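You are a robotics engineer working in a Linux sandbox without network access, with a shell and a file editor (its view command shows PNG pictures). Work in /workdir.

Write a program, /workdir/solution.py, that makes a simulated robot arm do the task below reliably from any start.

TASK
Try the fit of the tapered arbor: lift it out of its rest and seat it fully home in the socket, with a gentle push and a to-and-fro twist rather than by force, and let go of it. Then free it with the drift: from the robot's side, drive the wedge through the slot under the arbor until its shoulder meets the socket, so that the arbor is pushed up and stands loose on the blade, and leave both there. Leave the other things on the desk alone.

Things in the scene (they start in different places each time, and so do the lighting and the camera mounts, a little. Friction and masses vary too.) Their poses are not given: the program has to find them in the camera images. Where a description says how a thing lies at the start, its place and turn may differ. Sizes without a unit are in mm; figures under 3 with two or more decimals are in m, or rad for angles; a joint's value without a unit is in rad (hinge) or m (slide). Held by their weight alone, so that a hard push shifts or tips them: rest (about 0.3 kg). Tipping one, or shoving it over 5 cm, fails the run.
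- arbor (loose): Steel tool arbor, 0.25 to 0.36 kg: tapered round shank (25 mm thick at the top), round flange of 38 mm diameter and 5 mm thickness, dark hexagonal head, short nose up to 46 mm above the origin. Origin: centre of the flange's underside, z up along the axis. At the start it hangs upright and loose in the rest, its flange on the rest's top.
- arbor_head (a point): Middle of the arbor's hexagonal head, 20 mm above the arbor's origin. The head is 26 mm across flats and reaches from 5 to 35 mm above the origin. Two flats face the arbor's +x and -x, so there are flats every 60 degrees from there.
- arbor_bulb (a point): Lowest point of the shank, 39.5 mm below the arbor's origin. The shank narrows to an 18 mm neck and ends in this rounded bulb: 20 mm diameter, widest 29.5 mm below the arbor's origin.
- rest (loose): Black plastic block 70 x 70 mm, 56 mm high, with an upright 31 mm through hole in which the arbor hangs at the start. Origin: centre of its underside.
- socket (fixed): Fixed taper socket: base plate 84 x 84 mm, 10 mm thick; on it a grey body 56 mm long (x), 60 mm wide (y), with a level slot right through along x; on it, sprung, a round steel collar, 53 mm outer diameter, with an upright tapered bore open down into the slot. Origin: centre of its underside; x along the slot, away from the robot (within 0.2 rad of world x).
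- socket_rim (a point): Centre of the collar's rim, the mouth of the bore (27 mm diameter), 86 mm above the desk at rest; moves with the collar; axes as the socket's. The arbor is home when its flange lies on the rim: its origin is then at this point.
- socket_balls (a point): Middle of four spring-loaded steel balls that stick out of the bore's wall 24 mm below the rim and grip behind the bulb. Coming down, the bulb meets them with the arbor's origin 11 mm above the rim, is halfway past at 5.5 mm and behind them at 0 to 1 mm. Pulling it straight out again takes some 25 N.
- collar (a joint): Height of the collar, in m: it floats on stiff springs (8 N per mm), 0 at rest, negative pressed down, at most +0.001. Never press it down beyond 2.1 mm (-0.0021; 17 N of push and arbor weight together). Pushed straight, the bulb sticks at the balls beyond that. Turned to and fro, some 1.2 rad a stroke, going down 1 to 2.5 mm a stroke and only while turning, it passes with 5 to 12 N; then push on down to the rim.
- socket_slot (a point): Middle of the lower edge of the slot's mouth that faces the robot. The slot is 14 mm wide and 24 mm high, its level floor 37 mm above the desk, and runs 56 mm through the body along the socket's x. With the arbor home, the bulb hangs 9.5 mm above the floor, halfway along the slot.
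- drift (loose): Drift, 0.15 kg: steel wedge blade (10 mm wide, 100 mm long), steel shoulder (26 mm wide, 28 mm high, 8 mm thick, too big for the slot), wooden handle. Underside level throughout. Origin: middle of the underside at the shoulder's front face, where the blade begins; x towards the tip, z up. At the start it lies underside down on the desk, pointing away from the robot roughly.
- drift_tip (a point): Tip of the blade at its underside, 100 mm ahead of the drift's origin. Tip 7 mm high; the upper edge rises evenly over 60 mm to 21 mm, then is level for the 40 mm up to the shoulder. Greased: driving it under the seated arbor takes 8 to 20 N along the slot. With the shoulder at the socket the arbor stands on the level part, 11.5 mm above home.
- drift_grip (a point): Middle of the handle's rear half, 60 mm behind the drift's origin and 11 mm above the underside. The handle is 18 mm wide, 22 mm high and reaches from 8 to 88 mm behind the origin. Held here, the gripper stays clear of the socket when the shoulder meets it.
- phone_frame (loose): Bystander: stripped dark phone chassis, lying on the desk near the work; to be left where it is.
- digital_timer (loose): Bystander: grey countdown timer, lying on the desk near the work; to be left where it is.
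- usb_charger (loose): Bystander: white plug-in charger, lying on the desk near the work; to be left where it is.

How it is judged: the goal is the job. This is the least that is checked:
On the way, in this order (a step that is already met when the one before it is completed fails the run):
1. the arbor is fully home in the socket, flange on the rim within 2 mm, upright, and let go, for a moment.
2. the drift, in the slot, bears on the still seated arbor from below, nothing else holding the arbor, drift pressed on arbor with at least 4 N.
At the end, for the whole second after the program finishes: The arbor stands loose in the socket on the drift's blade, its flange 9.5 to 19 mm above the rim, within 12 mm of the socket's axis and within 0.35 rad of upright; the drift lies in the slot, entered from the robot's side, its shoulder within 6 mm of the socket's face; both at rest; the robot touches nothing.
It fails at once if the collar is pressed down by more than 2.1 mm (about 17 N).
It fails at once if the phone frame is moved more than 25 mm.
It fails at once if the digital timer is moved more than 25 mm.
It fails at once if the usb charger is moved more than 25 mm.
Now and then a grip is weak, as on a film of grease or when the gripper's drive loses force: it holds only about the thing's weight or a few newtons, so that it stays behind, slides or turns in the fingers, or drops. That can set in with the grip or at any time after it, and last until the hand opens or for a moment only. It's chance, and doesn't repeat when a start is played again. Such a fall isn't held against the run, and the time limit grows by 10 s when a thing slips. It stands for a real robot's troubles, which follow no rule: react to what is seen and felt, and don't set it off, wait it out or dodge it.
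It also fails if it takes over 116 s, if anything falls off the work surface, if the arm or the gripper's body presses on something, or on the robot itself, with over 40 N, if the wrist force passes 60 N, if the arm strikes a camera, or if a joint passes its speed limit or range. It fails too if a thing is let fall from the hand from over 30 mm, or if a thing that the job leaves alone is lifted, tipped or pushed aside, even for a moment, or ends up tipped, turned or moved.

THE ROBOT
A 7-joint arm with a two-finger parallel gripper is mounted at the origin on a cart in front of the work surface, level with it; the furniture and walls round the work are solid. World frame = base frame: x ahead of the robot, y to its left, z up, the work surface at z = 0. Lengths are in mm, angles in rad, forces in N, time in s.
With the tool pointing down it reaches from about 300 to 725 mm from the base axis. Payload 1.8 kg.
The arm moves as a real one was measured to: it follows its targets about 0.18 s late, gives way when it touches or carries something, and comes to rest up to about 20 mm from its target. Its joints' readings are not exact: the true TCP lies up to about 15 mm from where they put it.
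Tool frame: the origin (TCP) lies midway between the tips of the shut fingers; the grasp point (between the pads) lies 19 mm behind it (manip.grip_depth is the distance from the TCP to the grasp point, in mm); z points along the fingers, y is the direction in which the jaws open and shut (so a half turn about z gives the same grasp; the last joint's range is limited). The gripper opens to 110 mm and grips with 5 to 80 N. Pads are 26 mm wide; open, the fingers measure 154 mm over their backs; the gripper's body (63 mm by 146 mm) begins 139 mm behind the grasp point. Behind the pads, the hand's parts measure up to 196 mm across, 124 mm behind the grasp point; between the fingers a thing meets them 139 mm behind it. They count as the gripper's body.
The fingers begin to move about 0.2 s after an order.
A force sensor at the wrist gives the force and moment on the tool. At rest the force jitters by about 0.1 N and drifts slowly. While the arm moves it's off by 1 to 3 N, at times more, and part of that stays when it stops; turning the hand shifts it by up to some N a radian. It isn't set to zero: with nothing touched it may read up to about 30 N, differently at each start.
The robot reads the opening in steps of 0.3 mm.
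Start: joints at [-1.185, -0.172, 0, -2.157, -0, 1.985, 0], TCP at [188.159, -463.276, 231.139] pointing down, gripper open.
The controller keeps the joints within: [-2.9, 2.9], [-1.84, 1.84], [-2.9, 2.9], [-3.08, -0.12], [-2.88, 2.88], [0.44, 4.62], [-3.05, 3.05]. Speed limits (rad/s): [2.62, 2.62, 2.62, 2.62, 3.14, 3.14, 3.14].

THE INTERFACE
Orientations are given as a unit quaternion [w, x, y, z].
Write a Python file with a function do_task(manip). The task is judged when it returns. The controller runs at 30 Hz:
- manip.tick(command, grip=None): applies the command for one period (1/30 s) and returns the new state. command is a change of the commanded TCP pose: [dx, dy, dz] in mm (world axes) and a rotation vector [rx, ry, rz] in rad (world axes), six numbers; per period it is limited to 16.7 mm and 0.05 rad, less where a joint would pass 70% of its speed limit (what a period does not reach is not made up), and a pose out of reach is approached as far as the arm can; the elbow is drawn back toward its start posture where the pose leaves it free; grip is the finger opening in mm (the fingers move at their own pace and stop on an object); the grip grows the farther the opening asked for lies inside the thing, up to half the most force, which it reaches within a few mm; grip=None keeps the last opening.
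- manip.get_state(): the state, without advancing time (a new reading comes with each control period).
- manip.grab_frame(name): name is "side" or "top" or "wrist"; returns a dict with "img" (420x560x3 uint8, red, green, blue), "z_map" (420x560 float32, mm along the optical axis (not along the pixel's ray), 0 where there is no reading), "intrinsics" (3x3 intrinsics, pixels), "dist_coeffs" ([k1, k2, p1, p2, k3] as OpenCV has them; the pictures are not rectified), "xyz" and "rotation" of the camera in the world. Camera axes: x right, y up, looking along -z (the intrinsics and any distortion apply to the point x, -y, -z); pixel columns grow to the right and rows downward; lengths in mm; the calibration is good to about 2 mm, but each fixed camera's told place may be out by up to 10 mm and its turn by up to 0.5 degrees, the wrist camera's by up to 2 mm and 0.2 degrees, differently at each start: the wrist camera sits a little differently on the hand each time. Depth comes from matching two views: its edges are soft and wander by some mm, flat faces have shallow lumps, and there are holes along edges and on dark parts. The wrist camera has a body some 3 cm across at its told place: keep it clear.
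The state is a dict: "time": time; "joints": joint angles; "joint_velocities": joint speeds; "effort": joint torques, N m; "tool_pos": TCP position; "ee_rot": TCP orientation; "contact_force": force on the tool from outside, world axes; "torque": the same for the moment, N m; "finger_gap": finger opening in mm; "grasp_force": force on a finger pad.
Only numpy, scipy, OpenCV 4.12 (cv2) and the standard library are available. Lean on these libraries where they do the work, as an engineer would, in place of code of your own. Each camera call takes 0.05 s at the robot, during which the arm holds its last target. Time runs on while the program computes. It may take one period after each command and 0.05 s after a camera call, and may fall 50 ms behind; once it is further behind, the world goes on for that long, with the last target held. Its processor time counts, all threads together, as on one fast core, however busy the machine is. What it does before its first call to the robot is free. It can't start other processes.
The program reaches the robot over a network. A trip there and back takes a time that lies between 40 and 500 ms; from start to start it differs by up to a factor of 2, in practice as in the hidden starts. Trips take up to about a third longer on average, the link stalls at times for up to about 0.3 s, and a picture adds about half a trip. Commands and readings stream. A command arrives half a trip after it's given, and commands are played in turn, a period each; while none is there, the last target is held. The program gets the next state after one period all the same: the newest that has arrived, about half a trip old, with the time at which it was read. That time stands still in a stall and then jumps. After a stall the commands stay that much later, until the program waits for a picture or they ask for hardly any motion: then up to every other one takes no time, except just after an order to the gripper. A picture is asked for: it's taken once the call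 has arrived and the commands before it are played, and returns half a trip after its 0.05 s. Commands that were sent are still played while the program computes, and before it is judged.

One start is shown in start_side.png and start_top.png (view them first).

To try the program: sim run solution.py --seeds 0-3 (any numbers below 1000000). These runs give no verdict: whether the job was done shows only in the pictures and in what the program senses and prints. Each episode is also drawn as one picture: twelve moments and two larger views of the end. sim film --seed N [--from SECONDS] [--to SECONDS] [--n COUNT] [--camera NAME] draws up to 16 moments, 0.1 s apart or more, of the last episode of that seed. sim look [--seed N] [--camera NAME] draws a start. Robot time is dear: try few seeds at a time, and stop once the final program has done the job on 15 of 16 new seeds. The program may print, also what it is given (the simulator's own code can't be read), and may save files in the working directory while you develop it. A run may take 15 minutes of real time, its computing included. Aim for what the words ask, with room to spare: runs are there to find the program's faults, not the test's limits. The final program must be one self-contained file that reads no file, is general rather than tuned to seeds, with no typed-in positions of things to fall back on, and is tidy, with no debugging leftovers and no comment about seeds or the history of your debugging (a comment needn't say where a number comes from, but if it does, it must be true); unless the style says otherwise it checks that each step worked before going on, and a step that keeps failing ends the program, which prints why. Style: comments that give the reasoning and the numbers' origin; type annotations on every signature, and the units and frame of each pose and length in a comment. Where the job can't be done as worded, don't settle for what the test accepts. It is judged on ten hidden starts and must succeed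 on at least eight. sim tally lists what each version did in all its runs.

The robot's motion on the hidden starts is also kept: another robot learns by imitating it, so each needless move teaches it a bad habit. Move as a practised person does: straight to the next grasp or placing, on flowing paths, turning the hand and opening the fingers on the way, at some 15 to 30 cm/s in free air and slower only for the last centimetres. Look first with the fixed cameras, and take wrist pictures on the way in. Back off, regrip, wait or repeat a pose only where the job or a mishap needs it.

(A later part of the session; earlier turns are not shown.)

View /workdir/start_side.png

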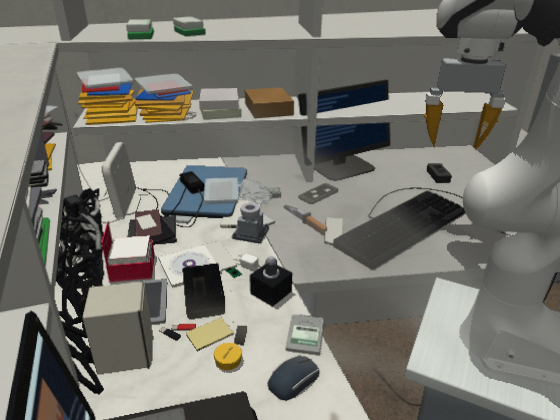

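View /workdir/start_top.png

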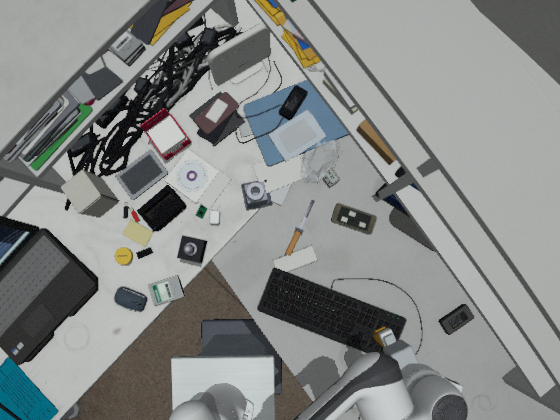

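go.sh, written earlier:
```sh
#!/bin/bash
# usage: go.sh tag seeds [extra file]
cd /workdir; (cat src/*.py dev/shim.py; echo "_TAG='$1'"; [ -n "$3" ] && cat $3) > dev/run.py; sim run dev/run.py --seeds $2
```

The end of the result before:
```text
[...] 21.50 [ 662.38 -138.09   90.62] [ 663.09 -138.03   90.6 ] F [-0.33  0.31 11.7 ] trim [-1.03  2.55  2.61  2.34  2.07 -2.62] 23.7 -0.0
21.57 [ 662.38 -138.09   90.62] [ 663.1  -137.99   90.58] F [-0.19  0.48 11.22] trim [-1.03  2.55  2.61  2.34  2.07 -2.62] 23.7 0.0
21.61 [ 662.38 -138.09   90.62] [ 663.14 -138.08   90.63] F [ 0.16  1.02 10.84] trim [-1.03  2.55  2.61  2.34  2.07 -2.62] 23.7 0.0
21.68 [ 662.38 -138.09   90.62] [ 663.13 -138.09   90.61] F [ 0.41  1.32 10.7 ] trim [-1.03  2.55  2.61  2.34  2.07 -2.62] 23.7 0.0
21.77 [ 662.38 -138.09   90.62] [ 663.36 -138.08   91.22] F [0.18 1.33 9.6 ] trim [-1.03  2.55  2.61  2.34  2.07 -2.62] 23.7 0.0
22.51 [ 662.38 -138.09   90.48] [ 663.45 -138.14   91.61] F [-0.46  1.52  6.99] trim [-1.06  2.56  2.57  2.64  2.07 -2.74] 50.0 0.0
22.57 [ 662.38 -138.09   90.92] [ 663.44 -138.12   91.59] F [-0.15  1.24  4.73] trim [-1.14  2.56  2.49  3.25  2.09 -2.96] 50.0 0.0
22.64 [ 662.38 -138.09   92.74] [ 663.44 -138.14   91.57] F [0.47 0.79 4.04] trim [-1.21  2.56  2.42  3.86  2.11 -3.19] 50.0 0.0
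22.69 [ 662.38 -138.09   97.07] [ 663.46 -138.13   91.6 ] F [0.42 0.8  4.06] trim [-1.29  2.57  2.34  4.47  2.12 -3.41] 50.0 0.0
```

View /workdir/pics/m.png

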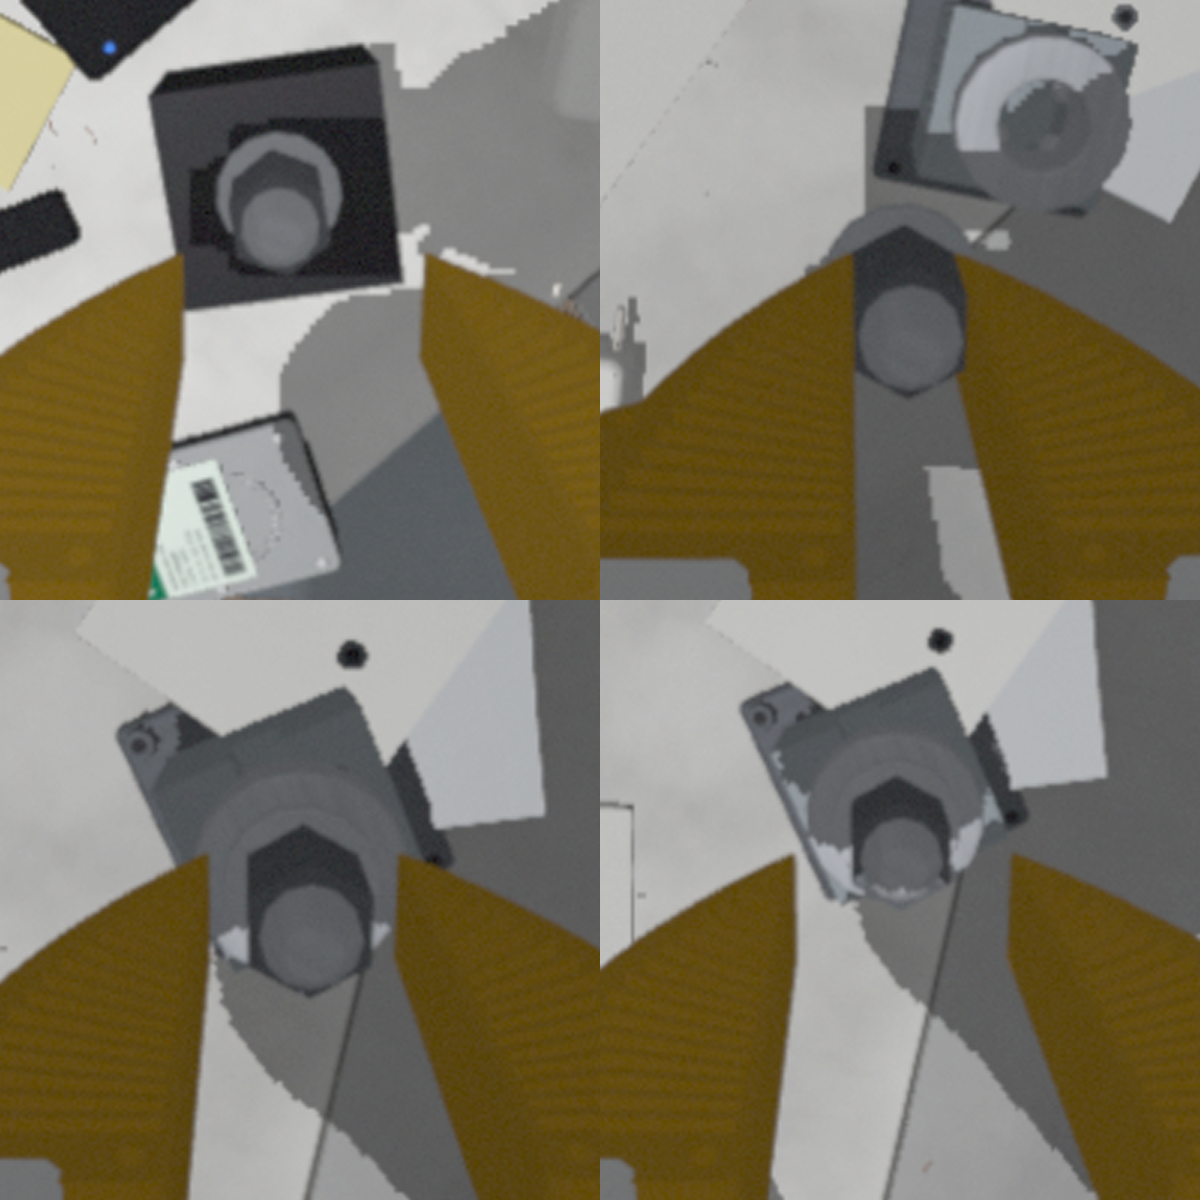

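```bash
cd /workdir; python3 - <<'E'
s=open('src/b_arm.py').read()
a=s.index('def progress');b=s.index('class Arm')
s=s[:a]+'''def eased(speeds: Array, ramp: float) -> Array:
    """Shares (0 to 1) of a move, one per period, for speeds whose changes are spread over ramp (s)."""
    smooth = np.convolve(speeds, np.hanning(round(ramp / DT) + 2)[1:-1])
    return np.cumsum(smooth) / smooth.sum()


def curve(start: Pose, end: Pose, via: Sequence[Array] = (), speed: float = 270.0, ramp: float = 0.7,
          creep: tuple[float, float] = (0.0, 1.0), turned_by: float = 1.0) -> list[Pose]:
    """World poses, one per period, along a Bezier curve drawn towards the via points (mm).

    speed is in mm/s and ramp in s. creep is the length (mm) and speed (mm/s) of a slow last
    stretch. The turn is finished at the share turned_by of the way.
    """
    controls = np.array([start.p, *via, end.p])
    points = BPoly(controls[:, None, :], [0, 1])(np.linspace(0, 1, 80))
    along = np.r_[0, np.cumsum(np.linalg.norm(np.diff(points, axis=0), axis=1) + 1e-6)]
    rotation = end.minus(start)[3:]
    speed = min(speed, TURN_SPEED * turned_by * along[-1] / max(np.linalg.norm(rotation), 1e-6))
    slow = min(creep[0], along[-1])
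    stretches = [(along[-1] - slow, speed), (slow, min(creep[1], speed))]
    periods = [int(np.ceil(length / pace / DT)) for length, pace in stretches]
    shares = eased(np.repeat([length / max(n, 1) for (length, _), n in zip(stretches, periods)], periods), ramp)
    positions = np.stack([np.interp(shares * along[-1], along, axis) for axis in points.T], axis=1)
    return [Pose(p, turn(rotation * min(1.0, share / turned_by)) @ start.R)
            for p, share in zip(positions, shares)]


'''+s[b:]
s=s.replace('''ARM_LAG = 0.18  # s, from the robot's description
''','''SAG = 1.0  # N: the unloaded TCP rests about 2 mm low
SWUNG_MASS = 3.5  # kg at the flange: the part of the arm's inertia that its damping leaves to overshoot
EXTRA_DAMPING = np.array([0, 3.0, 0, 2.5, 0, 0, 0])  # N m s/rad by which joints 2 and 4 lag the others
ARM_LAG = 0.18  # s, from the robot's description
TURN_SPEED = 1.3  # rad/s, under the controller's 0.05 rad a period
TRIM_GAIN = 0.6
TRIM_SPEED = 80
TRIM_LIMIT = np.array([12.0, 12, 12, 0.045, 0.045, 0.045])  # mm, rad: about twice the friction's reach
''')
s=s[:s.index('\n\nTRIM_LIMIT = np.array([12.0, 12, 12, 0.045, 0.045, 0.045])  # mm, rad: about twice the friction\'s reach\n',s.index('def look'))]
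s=s.replace('''        torque = JOINT_FRICTION * self._sliding + jacobian[:3].T @ (UP * self.weight + push)
''','''        velocity = (goal.p - self._goals[-2].p) / DT / 1000  # m/s
        acceleration = np.clip((velocity - self._velocity) / (2 * DT), -1.2, 1.2)
        self._velocity += (velocity - self._velocity) / 2
        torque = (JOINT_FRICTION * self._sliding + EXTRA_DAMPING * motion / DT
                  + flange[:3].T @ (SWUNG_MASS * acceleration)
                  + jacobian[:3].T @ (UP * (SAG + self.weight) + push))
''').replace('''        self._trim = np.zeros(6)''','''        self._velocity = np.zeros(3)  # m/s, of the goals, smoothed
        self._trim = np.zeros(6)''').replace('(0.6 * DT','(TRIM_GAIN * DT').replace('speed / 80','speed / TRIM_SPEED')
open('src/b_arm.py','w').write(s)
E
cat > dev/t_arm.py <<'E'
from fake import *
from lib import S
from multiprocessing import Pool
np.set_printoptions(precision=1,suppress=True,linewidth=170)
def run(cfg):
    m_,ed,g,ts=cfg;S.SWUNG_MASS=m_;S.EXTRA_DAMPING=np.array([0,3.,0,2.5,0,0,0])*ed;S.TRIM_GAIN=g;S.TRIM_SPEED=ts
    E=[];PE=[]
    for k,rtt in enumerate((.15,.3,.3,.45)):
        r=np.random.default_rng(k);o=lambda:np.r_[r.uniform(-35,35,2),0]
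        m=Fake(rtt,np.array((.85,.8,.45,1.05,.65,.8,.4))*r.uniform(.85,1.15,7),(0,-.5,0,.2,0,-.15,0));a=S.Arm(m);a.picture('top');a.round_trip=rtt
        def rep():
            for i in range(int(a.delay*30)+3): a.step(a.goal,trim=S.NO_AXES)
            E.append(a.goal.minus(a.pose)*[1,1,1,1e3,1e3,1e3])
        def pic(): a.picture('w');a.round_trip=rtt;PE.append(a.goal.minus(a.pose)*[1,1,1,1e3,1e3,1e3])
        hd=S.hand_down;U=S.UP;R=np.array([505,120,0])+o();K=np.array([650,-80,0])+o();D=np.array([480,-260,0])+o();j=lambda:o()/4
        a.follow(S.curve(a.goal,hd(R+[-12,-8,137]+j(),0),[R+[-30,-130,175]]));pic()
        a.follow(S.curve(a.goal,hd(R+U*65,r.uniform(-.5,.5)),[R+U*120],speed=130,creep=(8,30),turned_by=.7,ramp=.5));rep()
        a.follow(S.curve(a.goal,hd(K+[-40,38,152]+j(),0),[R+U*160]*2));pic()
        a.follow(S.curve(a.goal,hd(K+U*134,.5),[K+U*156]*3,speed=110,creep=(12,40),ramp=.5));rep()
        a.follow(S.curve(a.goal,hd(D+[-12,8,65]+j(),0.2,.2),[K+U*200,D+U*150]));pic()
        a.follow(S.curve(a.goal,hd(D+U*6,0.2,.2),[D+U*50],speed=130,creep=(8,30),ramp=.5));rep()
        P=K+[-195,15,46]
        a.follow(S.curve(a.goal,hd(P,-0.1,.2),[D+U*50,P+[-25,-60,0],P+[-25,0,0]],speed=200));pic()
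        a.follow(S.curve(a.goal,hd(P+[22,-2,0]+j()*[0,.3,0],-0.1,.2),speed=25,ramp=.3));rep()
    rms=lambda x:np.sqrt((np.array(x).reshape(4,4,6)**2).mean(0))
    e=rms(E);return cfg,np.sqrt((e**2).mean(0)),np.sqrt((rms(PE)**2).mean(0)),e[3]
if __name__=='__main__':
    with Pool(4) as p:
        for r in p.map(run,[(0,0,.6,80),(3.5,0,.6,80),(3.5,1,.6,80),(5.5,1,.6,80),(2,1,.6,80),(3.5,1,0,80),(3.5,1,.6,200),(3.5,1,.9,200),(5.5,0,.6,200),(3.5,0,.6,200),(3.5,.5,.4,200),(7,0,.6,200)]): print(*r)
E
OMP_NUM_THREADS=1 OPENBLAS_NUM_THREADS=1 python3 dev/t_arm.py
```

```text
(0, 0, 0.6, 80) [1.7 1.5 1.4 1.4 2.8 4.7] [1.9 2.8 1.7 5.2 2.6 8.7] [0.7 0.2 0.7 0.6 2.  4.8]
(3.5, 0, 0.6, 80) [1.8 1.  0.8 1.2 2.1 3.6] [1.6 2.  0.7 4.8 1.6 6.7] [0.9 0.1 0.7 0.6 1.4 2.4]
(3.5, 1, 0.6, 80) [0.9 0.9 0.5 1.2 1.6 3.6] [1.5 2.1 0.8 5.1 1.2 6.7] [1.  0.1 0.4 0.4 1.6 2.3]
(5.5, 1, 0.6, 80) [0.9 0.7 0.4 1.3 1.4 3.3] [1.4 2.1 0.4 5.  1.1 5.7] [1.  0.2 0.4 0.2 1.3 1.5]
(2, 1, 0.6, 80) [1.  1.  0.7 1.3 2.  3.9] [1.8 2.3 1.2 5.2 1.7 7.6] [0.9 0.1 0.4 0.4 2.  3.2]
(3.5, 1, 0, 80) [2.1 1.2 0.8 2.8 4.2 3.7] [2.4 1.2 1.  3.2 3.9 5.9] [3.  0.3 0.3 1.1 6.6 2. ]
(3.5, 1, 0.6, 200) [0.9 0.9 0.5 1.1 1.9 3.5] [1.5 2.1 0.9 5.  1.  6.5] [1.1 0.1 0.4 0.4 2.1 2.2]
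(3.5, 1, 0.9, 200) [1.2 0.9 0.6 1.6 2.3 3.8] [1.6 2.3 0.9 4.8 1.6 5.7] [1.6 0.7 0.7 1.1 3.2 2.6]
(5.5, 0, 0.6, 200) [2.  0.8 0.8 1.1 2.2 3.4] [1.9 2.  0.7 4.8 2.1 5.7] [1.2 0.1 0.8 0.6 2.  1.5]
(3.5, 0, 0.6, 200) [1.8 1.  0.9 1.1 2.6 3.6] [1.7 2.1 0.8 5.  2.1 6.5] [1.  0.1 0.7 0.6 1.5 2.3]
(3.5, 0.5, 0.4, 200) [1.1 1.1 0.6 1.5 2.1 3.3] [1.4 1.8 0.8 4.8 1.1 6.8] [1.1 0.4 0.3 1.  1.9 1. ]
(7, 0, 0.6, 200) [2.2 0.8 0.8 1.2 2.1 3.3] [2.2 2.1 0.9 4.7 2.2 5.3] [1.4 0.2 0.8 0.7 2.4 1.2]
```

```bash
cd /workdir; python3 - <<'E'
s=open('src/b_arm.py').read()
s=s.replace('SWUNG_MASS = 3.5','SWUNG_MASS = 5.0').replace('TRIM_GAIN = 0.6\nTRIM_SPEED = 80\n','').replace('(TRIM_GAIN * DT','(0.55 * DT').replace('speed / TRIM_SPEED','speed / 120').replace('A gain of 0.6','A gain of 0.55')
s=s.replace('''        self._force_zero = np.zeros(3)
''','''        self._unloaded: list[Array] = []  # N, the force readings that define zero
''').replace('''        return np.mean(self._forces, axis=0) - self._force_zero

    def zero_force(self) -> None:
        self._force_zero = np.mean(self._forces, axis=0)
''','''        return np.mean(self._forces, axis=0) - np.mean(self._unloaded or self._forces, axis=0)

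    def zero_force(self) -> None:
        """Take the next readings as zero: after a picture, the delay keeps the arm at rest for them."""
        self._unloaded = []
''').replace('''        self._forces.append(self.state["contact_force"])

''','''        self._forces.append(self.state["contact_force"])
        if len(self._unloaded) < 8:
            self._unloaded.append(self.state["contact_force"])

''').replace('''             trim: Array = ALL_AXES) -> None:
        """One period''','''             trim: Array = ALL_AXES, pressing: bool = False) -> None:
        """One period''').replace('''must be left out.
''','''must be left out.
        pressing keeps the friction offsets of the joints that lift the hand, so that small
        wiggles of the goal do not flip them and shake a downward push.
''').replace('''self._sliding + motion / 0.002, -1, 1)''','''self._sliding + motion / 0.002 * ([1, 0, 1, 0, 1, 0, 1] if pressing else 1), -1, 1)''')
s=s.replace('''    def follow(self, path: Sequence[Pose], grip: Optional[float] = None,
               trim: Array = ALL_AXES) -> None:
        for pose in path:
            self.step(pose, grip, trim=trim)
''','''    def follow(self, path: Sequence[Pose], grip: Optional[float] = None, leaving: bool = False,
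               stop: Optional[Callable[[], bool]] = None) -> bool:
        """Run along world poses; False if stop cut that short.

        leaving says that the path starts in contact, so its first readings tell nothing of the trim.
        """
        for index, pose in enumerate(path):
            self.step(pose, grip, trim=NO_AXES if leaving and index * DT < self.delay + 0.4 else ALL_AXES)
            if stop is not None and stop():
                return False
        return True
''').replace('''        # The arm has caught up with its goal in the meantime.
''','''        # The arm has caught up with its goal in the meantime.
        self._forces.extend([self.state["contact_force"]] * 4)
''')
open('src/b_arm.py','w').write(s)
s=open('src/c_see.py').read()
s+='''

def measure_held_arbor(view: View, held: Pose) -> Optional[Pose]:
    """The arbor's pose in the tool frame, which was held when last known; None if it is gone."""
    axis = (view.hand @ held).at([0, 0, NOSE])
    nose = find_nose(view, axis, 9, view.hand.p[2], view.hand.p[2] + NOSE + 4)
    if nose is None:
        return None
    guess = Pose(nose - UP * NOSE, (view.hand @ held).R)
    edges = np.vstack([FLANGE_EDGES, hexagon(5), hexagon(35)]) 
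    turned = guess @ upright([0, 0, 0], np.pi / 2)  # two flats lie against the pads
    fitted = view.fit(view.visible(edges, turned, margin=5), turned, (3, 3, 0, 0, 0, 0), steps=7)[0]
    return Pose(view.hand.local(fitted.p), held.R)


def blade_top(x: Array) -> Array:
    """Height (mm) of the blade's upper edge at x (mm), drift frame."""
    return np.interp(x, [40, BLADE], [21, 7])


def measure_held_drift(view: View, held: Pose) -> Optional[Pose]:
    """The drift's pose in the tool frame, which was held when last known; None if it is gone.

    The pads fix its sideways place and heading, but it can pivot between them.
    """
    expected = view.hand @ held
    points = view.near(expected.at([30, 0, 0]), 100, 3, view.hand.p[2] + 60).astype(float)
    points = points[np.abs(expected.local(points)[:, 1]) < 3.5]
    pivot = view.hand.at([0, 0, -8])  # the middle of the pads' patch on the handle

    def drooped(angle: float) -> Pose:
        rotation = turn(expected.R[:, 1] * angle)
        return Pose(pivot + rotation @ (expected.p - pivot), rotation @ expected.R)

    def on_blade(pose: Pose, tolerance: float) -> tuple[Array, Array]:
        x, _, z = pose.local(points).T
        keep = (x > 6) & (x < BLADE - 8) & (np.abs(z - blade_top(x)) < tolerance)
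        return x[keep], (z - blade_top(x))[keep]

    pose = max(map(drooped, np.arange(-0.3, 0.7, 0.02)), key=lambda c: len(on_blade(c, 2.5)[0]))
    for tolerance in (3.5, 2.0):
        x, above = on_blade(pose, tolerance)
        if len(x) < 250 or np.ptp(x) < 40:
            return None
        slope, height = np.polyfit(x, above, 1)
        pose = pose @ Pose(UP * height, turn([0, -slope, 0]))
    # Fitted about the middle of the blade, shift and turn are independent.
    middle = upright([50, 0, 0], 0.0)
    edges = view.visible(BLADE_EDGES, pose) - [50, 0, 0, 0, 0, 0]
    pose = view.fit(edges, pose @ middle, (4, 3, 0, 0, 0, 0.012), steps=7)[0] @ middle.inverse()
    return view.hand.inverse() @ pose


def measure_mouth(view: View, socket: Pose) -> tuple[Pose, float]:
    """The socket's world pose, corrected from a picture of its near side, and the fit's support."""
    level = upright([*socket.p[:2], 0], socket.yaw)
    return view.fit(view.visible(np.vstack([BODY_EDGES, MOUTH_EDGES]), level), level, (6, 6, 0, 0, 0, 0), steps=13)
'''
open('src/c_see.py','w').write(s)
E
cat > src/d_task.py <<'E'

# ---------------------------------------------------------------- the arbor

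ARBOR_OPENING = 52.0  # mm: 11 mm clear of the head's corners on each side
ARBOR_GRIP = HEAD_WIDTH - 10  # mm, far enough inside the head for the full 40 N
ARBOR_WEIGHT = 3.0  # N, the middle of the range given
TIPS_ABOVE = 9.0  # mm from the arbor's origin to the fingertips: 4 mm clear of the flange
STROKE = 1.2  # rad
COLLAR_SPRING = 8.0  # N/mm
HAND_SPRING = 0.5  # N/mm, the arm's vertical stiffness at the TCP


def close_on(arm: Arm, width: float, grip: float) -> bool:
    """Close to grip (mm) and say whether the fingers stopped on something about width (mm) wide."""
    arm.hold(lambda: arm.gap < width + 6 and (arm.state["grasp_force"] > 15 or arm.gap < grip + 0.7),
             arm.delay + 0.9, grip)
    return grip + 2 < arm.gap < width + 6


def grasp_arbor(arm: Arm, arbor: Pose) -> Optional[Pose]:
    """Take the upright arbor at a world pose by two flats; its pose in the tool frame, or None."""
    grasp = hand_down(arbor.p + UP * TIPS_ABOVE, arm.goal.yaw + wrap(arbor.yaw + np.pi / 2 - arm.goal.yaw, np.pi / 3))
    above = grasp.p + UP * max(0.0, 0.75 * (arm.goal.p[2] - grasp.p[2]))
    arm.follow(curve(arm.goal, grasp, [above], speed=140, ramp=0.5, creep=(6, 35), turned_by=0.75), ARBOR_OPENING)
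    if not close_on(arm, HEAD_WIDTH, ARBOR_GRIP):
        return None
    # The jaws centre the head and square it; along the pads it stays where it was.
    return Pose(arm.pose.local(arbor.p) * [1, 0, 1], np.diag([1.0, -1, -1]))


def strokes(start: float) -> Iterator[list[float]]:
    """The hand's headings (rad), period by period, for each stroke of a twist from start."""
    for side in itertools.cycle([-1, 1] if start > 0 else [1, -1]):
        end = side * STROKE / 2
        yield list(start + (end - start) * eased(np.ones(int(abs(end - start) / TURN_SPEED / DT) + 1), 0.3))
        start = end


def twist_home(arm: Arm, rim: Array, held: Pose) -> None:
    """Work the arbor, held (tool frame) in the bore below rim (world, mm), down; then unload it."""
    def hand(height: float, yaw: float) -> Pose:
        return upright(rim + UP * height, yaw) @ held.inverse()

    def height() -> float:
        """The arbor's height (mm) above home on the collar, which sinks under the push."""
        return (arm.pose @ held).p[2] - rim[2] + max(arm.force[2], 0) / COLLAR_SPRING

    level = (arm.goal @ held).p[2] - rim[2]
    push, wanted, touched, stalls, home = 0.0, 8.0, False, 0, False
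    recent: deque[float] = deque(maxlen=12)
    for count, stroke in enumerate(itertools.islice(strokes(arm.goal.yaw), 16)):
        before = height()
        for index, yaw in enumerate(stroke):
            load = arm.force[2]
            recent.append(height())
            if not touched:
                level -= 16 * DT
                touched = load > 3.5 or level < BALLS_MET - 3
            else:
                past = height() < 5.5
                error = (min(wanted, 7.0 + stalls) if past else wanted) - load
                push += np.clip(0.6 / arm.delay * error, -15, 1.5 if past else 6) * DT
                push = float(np.clip(push, 0, 12.5 - HAND_SPRING * (height() - level)))
            arm.step(hand(level, yaw), push=-UP * push, trim=NO_AXES, pressing=True)
            home = touched and height() < 1.8 and load > 4 and recent[0] - recent[-1] < 0.3
            if home or arm.gap < ARBOR_GRIP + 2:
                break
        print(count, round(height(), 1), round(level, 1), round(push, 1), wanted, arm.force.round(1))
        if home or arm.gap < ARBOR_GRIP + 2 or stalls >= 3:
            break
        if count >= 2 and before - height() < 0.8:
            stalls += wanted >= 11 or height() < 5.5
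            wanted = min(wanted + 1.0, 11.0)

    spin = stroke[index] - stroke[index - 1] if index else 0.0
    rest_level, weight = height(), arm.weight
    for share in eased(np.ones(1), 0.35):
        yaw += spin * (1 - share)
        arm.weight = weight * (1 - share)
        arm.step(hand(level + (rest_level - level) * share, yaw), push=UP * (2 * share - push * (1 - share)),
                 trim=NO_AXES, pressing=True)
    arm.step(arm.goal, ARBOR_OPENING, push=UP * 2, trim=NO_AXES, pressing=True)


def do_task(manip):
    arm = Arm(manip)
    top = survey(arm.picture("top"))
    rest, socket_place, drift = spot_rest(top), spot_socket(top), spot_drift(top)
    arm.follow(curve(arm.goal, hand_down(rest + [-12, -8, REST_TOP + NOSE + 35], 0.0), [rest + [-30, -130, 175]], speed=290), grip=ARBOR_OPENING)
    view = arm.look()
    arbor = measure_arbor(view, find_nose(view, rest, 35, 80, 120))
    held = grasp_arbor(arm, arbor)
    print("grip", arm.gap, held.p, arm.goal.minus(arm.pose))
    arm.weight = ARBOR_WEIGHT
    heading = (socket_place - rest) / np.linalg.norm(socket_place - rest)
    look = hand_down(socket_place - 45 * heading + [-15, 0, RIM + BULB + 9 + 16], 0.0)
    if not arm.follow(curve(arm.goal, look, [arm.goal.p + UP * 105] * 2, ramp=0.8), leaving=True, stop=lambda: arm.gap < ARBOR_GRIP + 2):
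        arm.look(); raise Failure("lost arbor")
    view = arm.look()
    arm.zero_force()
    socket = measure_socket(view, socket_place)
    held = measure_held_arbor(view, held)
    print("held", held.p, socket.p, socket.yaw)
    rim = socket.at([0, 0, RIM])
    hand = lambda h, y: upright(rim + UP * h, y) @ held.inverse()
    over = hand(BULB + 18, 0.4).p
    arm.follow(curve(arm.goal, hand(22, 0.6), [over] * 3, speed=110, ramp=0.5, creep=(22, 45)))
    twist_home(arm, rim, held)
    view = arm.look()
    print("nose", find_nose(view, rim, 14, RIM + 30, RIM + 70) - rim - UP * NOSE, arm.gap)

    LEAN = 0.2
    GRIP = hand_down([-45, 0, 6.5], 0, LEAN)
    look = (drift @ GRIP).shifted([-8, 0, 55])
    arm.follow(curve(arm.goal, look, [arm.goal.p + UP * 110, look.p + UP * 90], ramp=0.8), grip=42, leaving=True)
    view = arm.look()
    drift = measure_drift(view, spot_drift(view, drift.p))
    grasp = drift @ GRIP
    arm.follow(curve(arm.goal, grasp, [grasp.p + UP * 42], speed=140, ramp=0.5, creep=(6, 35), turned_by=0.75))
    ok = close_on(arm, HANDLE_WIDTH, HANDLE_WIDTH - 10)
    seen = arm.pose.inverse() @ drift
    print("drift", ok, arm.gap, seen.p, arm.goal.minus(arm.pose))
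    held = Pose(seen.p * [1, 0, 1], GRIP.inverse().R)
    arm.weight = 1.5
    tip = upright([BLADE, 0, 0], 0)
    mouth = socket @ upright([-MOUTH, 0, SLOT_FLOOR], 0)
    start = arm.goal @ held @ tip
    side = mouth.local(start.p)[1]
    path = curve(start, mouth.shifted(mouth.R @ [-20, 0, 4]), [start.p + UP * 45, mouth.at([-50, side * 0.55, 6]), mouth.at([-40, 0, 4])], speed=210)
    if not arm.follow([p @ (held @ tip).inverse() for p in path], leaving=True, stop=lambda: arm.gap < HANDLE_WIDTH - 8):
        arm.look(); raise Failure("lost drift")
    view = arm.look()
    arm.zero_force()
    new = measure_held_drift(view, held)
    print("held", new.minus(held) * [1, 1, 1, 1e3, 1e3, 1e3]); held = new
    new, support = measure_mouth(view, socket)
    print("mouth", new.minus(socket), support); socket = new
    mouth = socket @ upright([-MOUTH, 0, SLOT_FLOOR], 0)
    to_hand = (held @ tip).inverse()
    at = lambda: mouth.local((arm.pose @ held @ tip).p)
    offset = (mouth.inverse() @ arm.goal @ held @ tip)
    s = offset.p[0]
    off = offset.minus(upright([s, 0, 3.5], 0))
    speed, push = 0.0, 0.0
    hist = deque(maxlen=10)
    for k in range(360):
        depth = at()[0]; load = -arm.force @ mouth.R[:, 0]; hist.append(depth)
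        inside = depth > 6
        if not inside and load > 4.5: raise Failure("blocked %s" % at())
        if len(hist) > 1 and hist[-2] < 0 <= depth: print("entry", at())
        cruise = 27 if s < 12 else 40
        leash = depth + cruise * arm.delay + 5
        held_back = inside and s > leash
        speed += np.clip((0 if held_back or s > BLADE + 30 else cruise) - speed, -6, 4)
        s += speed * DT
        if held_back: push = min(push + 10 * DT, 26)
        elif push > load: push = max(push - 25 * DT, 0)
        fade = 0.5 + 0.5 * np.cos(np.pi * min(1, k / 12))
        pose = upright([s, 0, np.interp(s, [8, 28], [3.5, -0.5])], 0).plus(off * fade)
        arm.step(mouth @ pose @ to_hand, push=mouth.R[:, 0] * push, trim=ALL_AXES * (depth < 0))
        if depth > BLADE - 5 and load > 7 and depth - hist[0] < 0.7: break
    print("driven", at(), load, push, k)
    here = mouth @ upright([depth - 1, 0, 0], 0) @ to_hand; change = here.minus(arm.goal); start = arm.goal
    for share in eased(np.ones(1), 0.45):
        arm.weight = 1.5 * (1 - share)
        arm.step(start.plus(change * share), push=mouth.R[:, 0] * push * (1 - share), trim=NO_AXES)
    arm.step(arm.goal, 42, trim=NO_AXES)
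    view = arm.look()
    print("nose", find_nose(view, rim, 20, RIM + 30, RIM + 80) - rim - UP * NOSE, arm.gap)
    arm.follow(curve(arm.goal, arm.goal.shifted([-25, 0, 70]), [arm.goal.p + UP * 40], speed=180), leaving=True)
    arm.look()
E
dev/go.sh b 0
```

```text
seed 0: ran (34.52 s, 0.42 s of it while the program computed)
  peaks (forces smoothed over 0.04 s; joint_speed as a share of its limit): {'wrist_N': 17.99, 'joint_speed': 0.4}
  printed:
    grip 23.715 [0.29 0.   7.84] [ 0.46 -0.89  1.16  0.    0.   -0.  ]
    held [0.86 0.62 7.6 ] [ 666.02 -140.72   -0.56] -0.2016
    0 11.5 7.6 1.8 8.0 [-0.5 -0.4  1.1]
    1 9.4 7.6 6.8 8.0 [-0.6  1.1  8. ]
    2 8.7 7.6 6.9 8.0 [-0.6  0.1  8. ]
    3 7.0 7.6 8.3 9.0 [-0.2 -0.6  6.8]
    4 2.3 7.6 9.5 9.0 [ 1.4 -0.7  6.5]
    5 0.3 7.6 10.0 9.0 [1.2 1.2 5.9]
    nose [  2.32 -12.99   4.89] 23.715
    drift True 15.81 [41.94 -0.69 15.22] [-0.98  0.51 -0.01 -0.    0.    0.  ]
    held [  0.84   0.62   0.21   3.17  -2.85 -15.52]
    mouth [ 0.76  6.21  0.56  0.    0.   -0.  ] 0.5298213958740234
    entry [0.12 1.43 4.55]
    driven [101.6   -0.42   5.18] 15.026059229342849 5.833333333333337 176
    nose [-13.62   6.89  11.43] 15.81
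    data/r_b_499004.pkl
seed 0 drawn, picture: /workdir/pics/film_6_0.png
1 run
```

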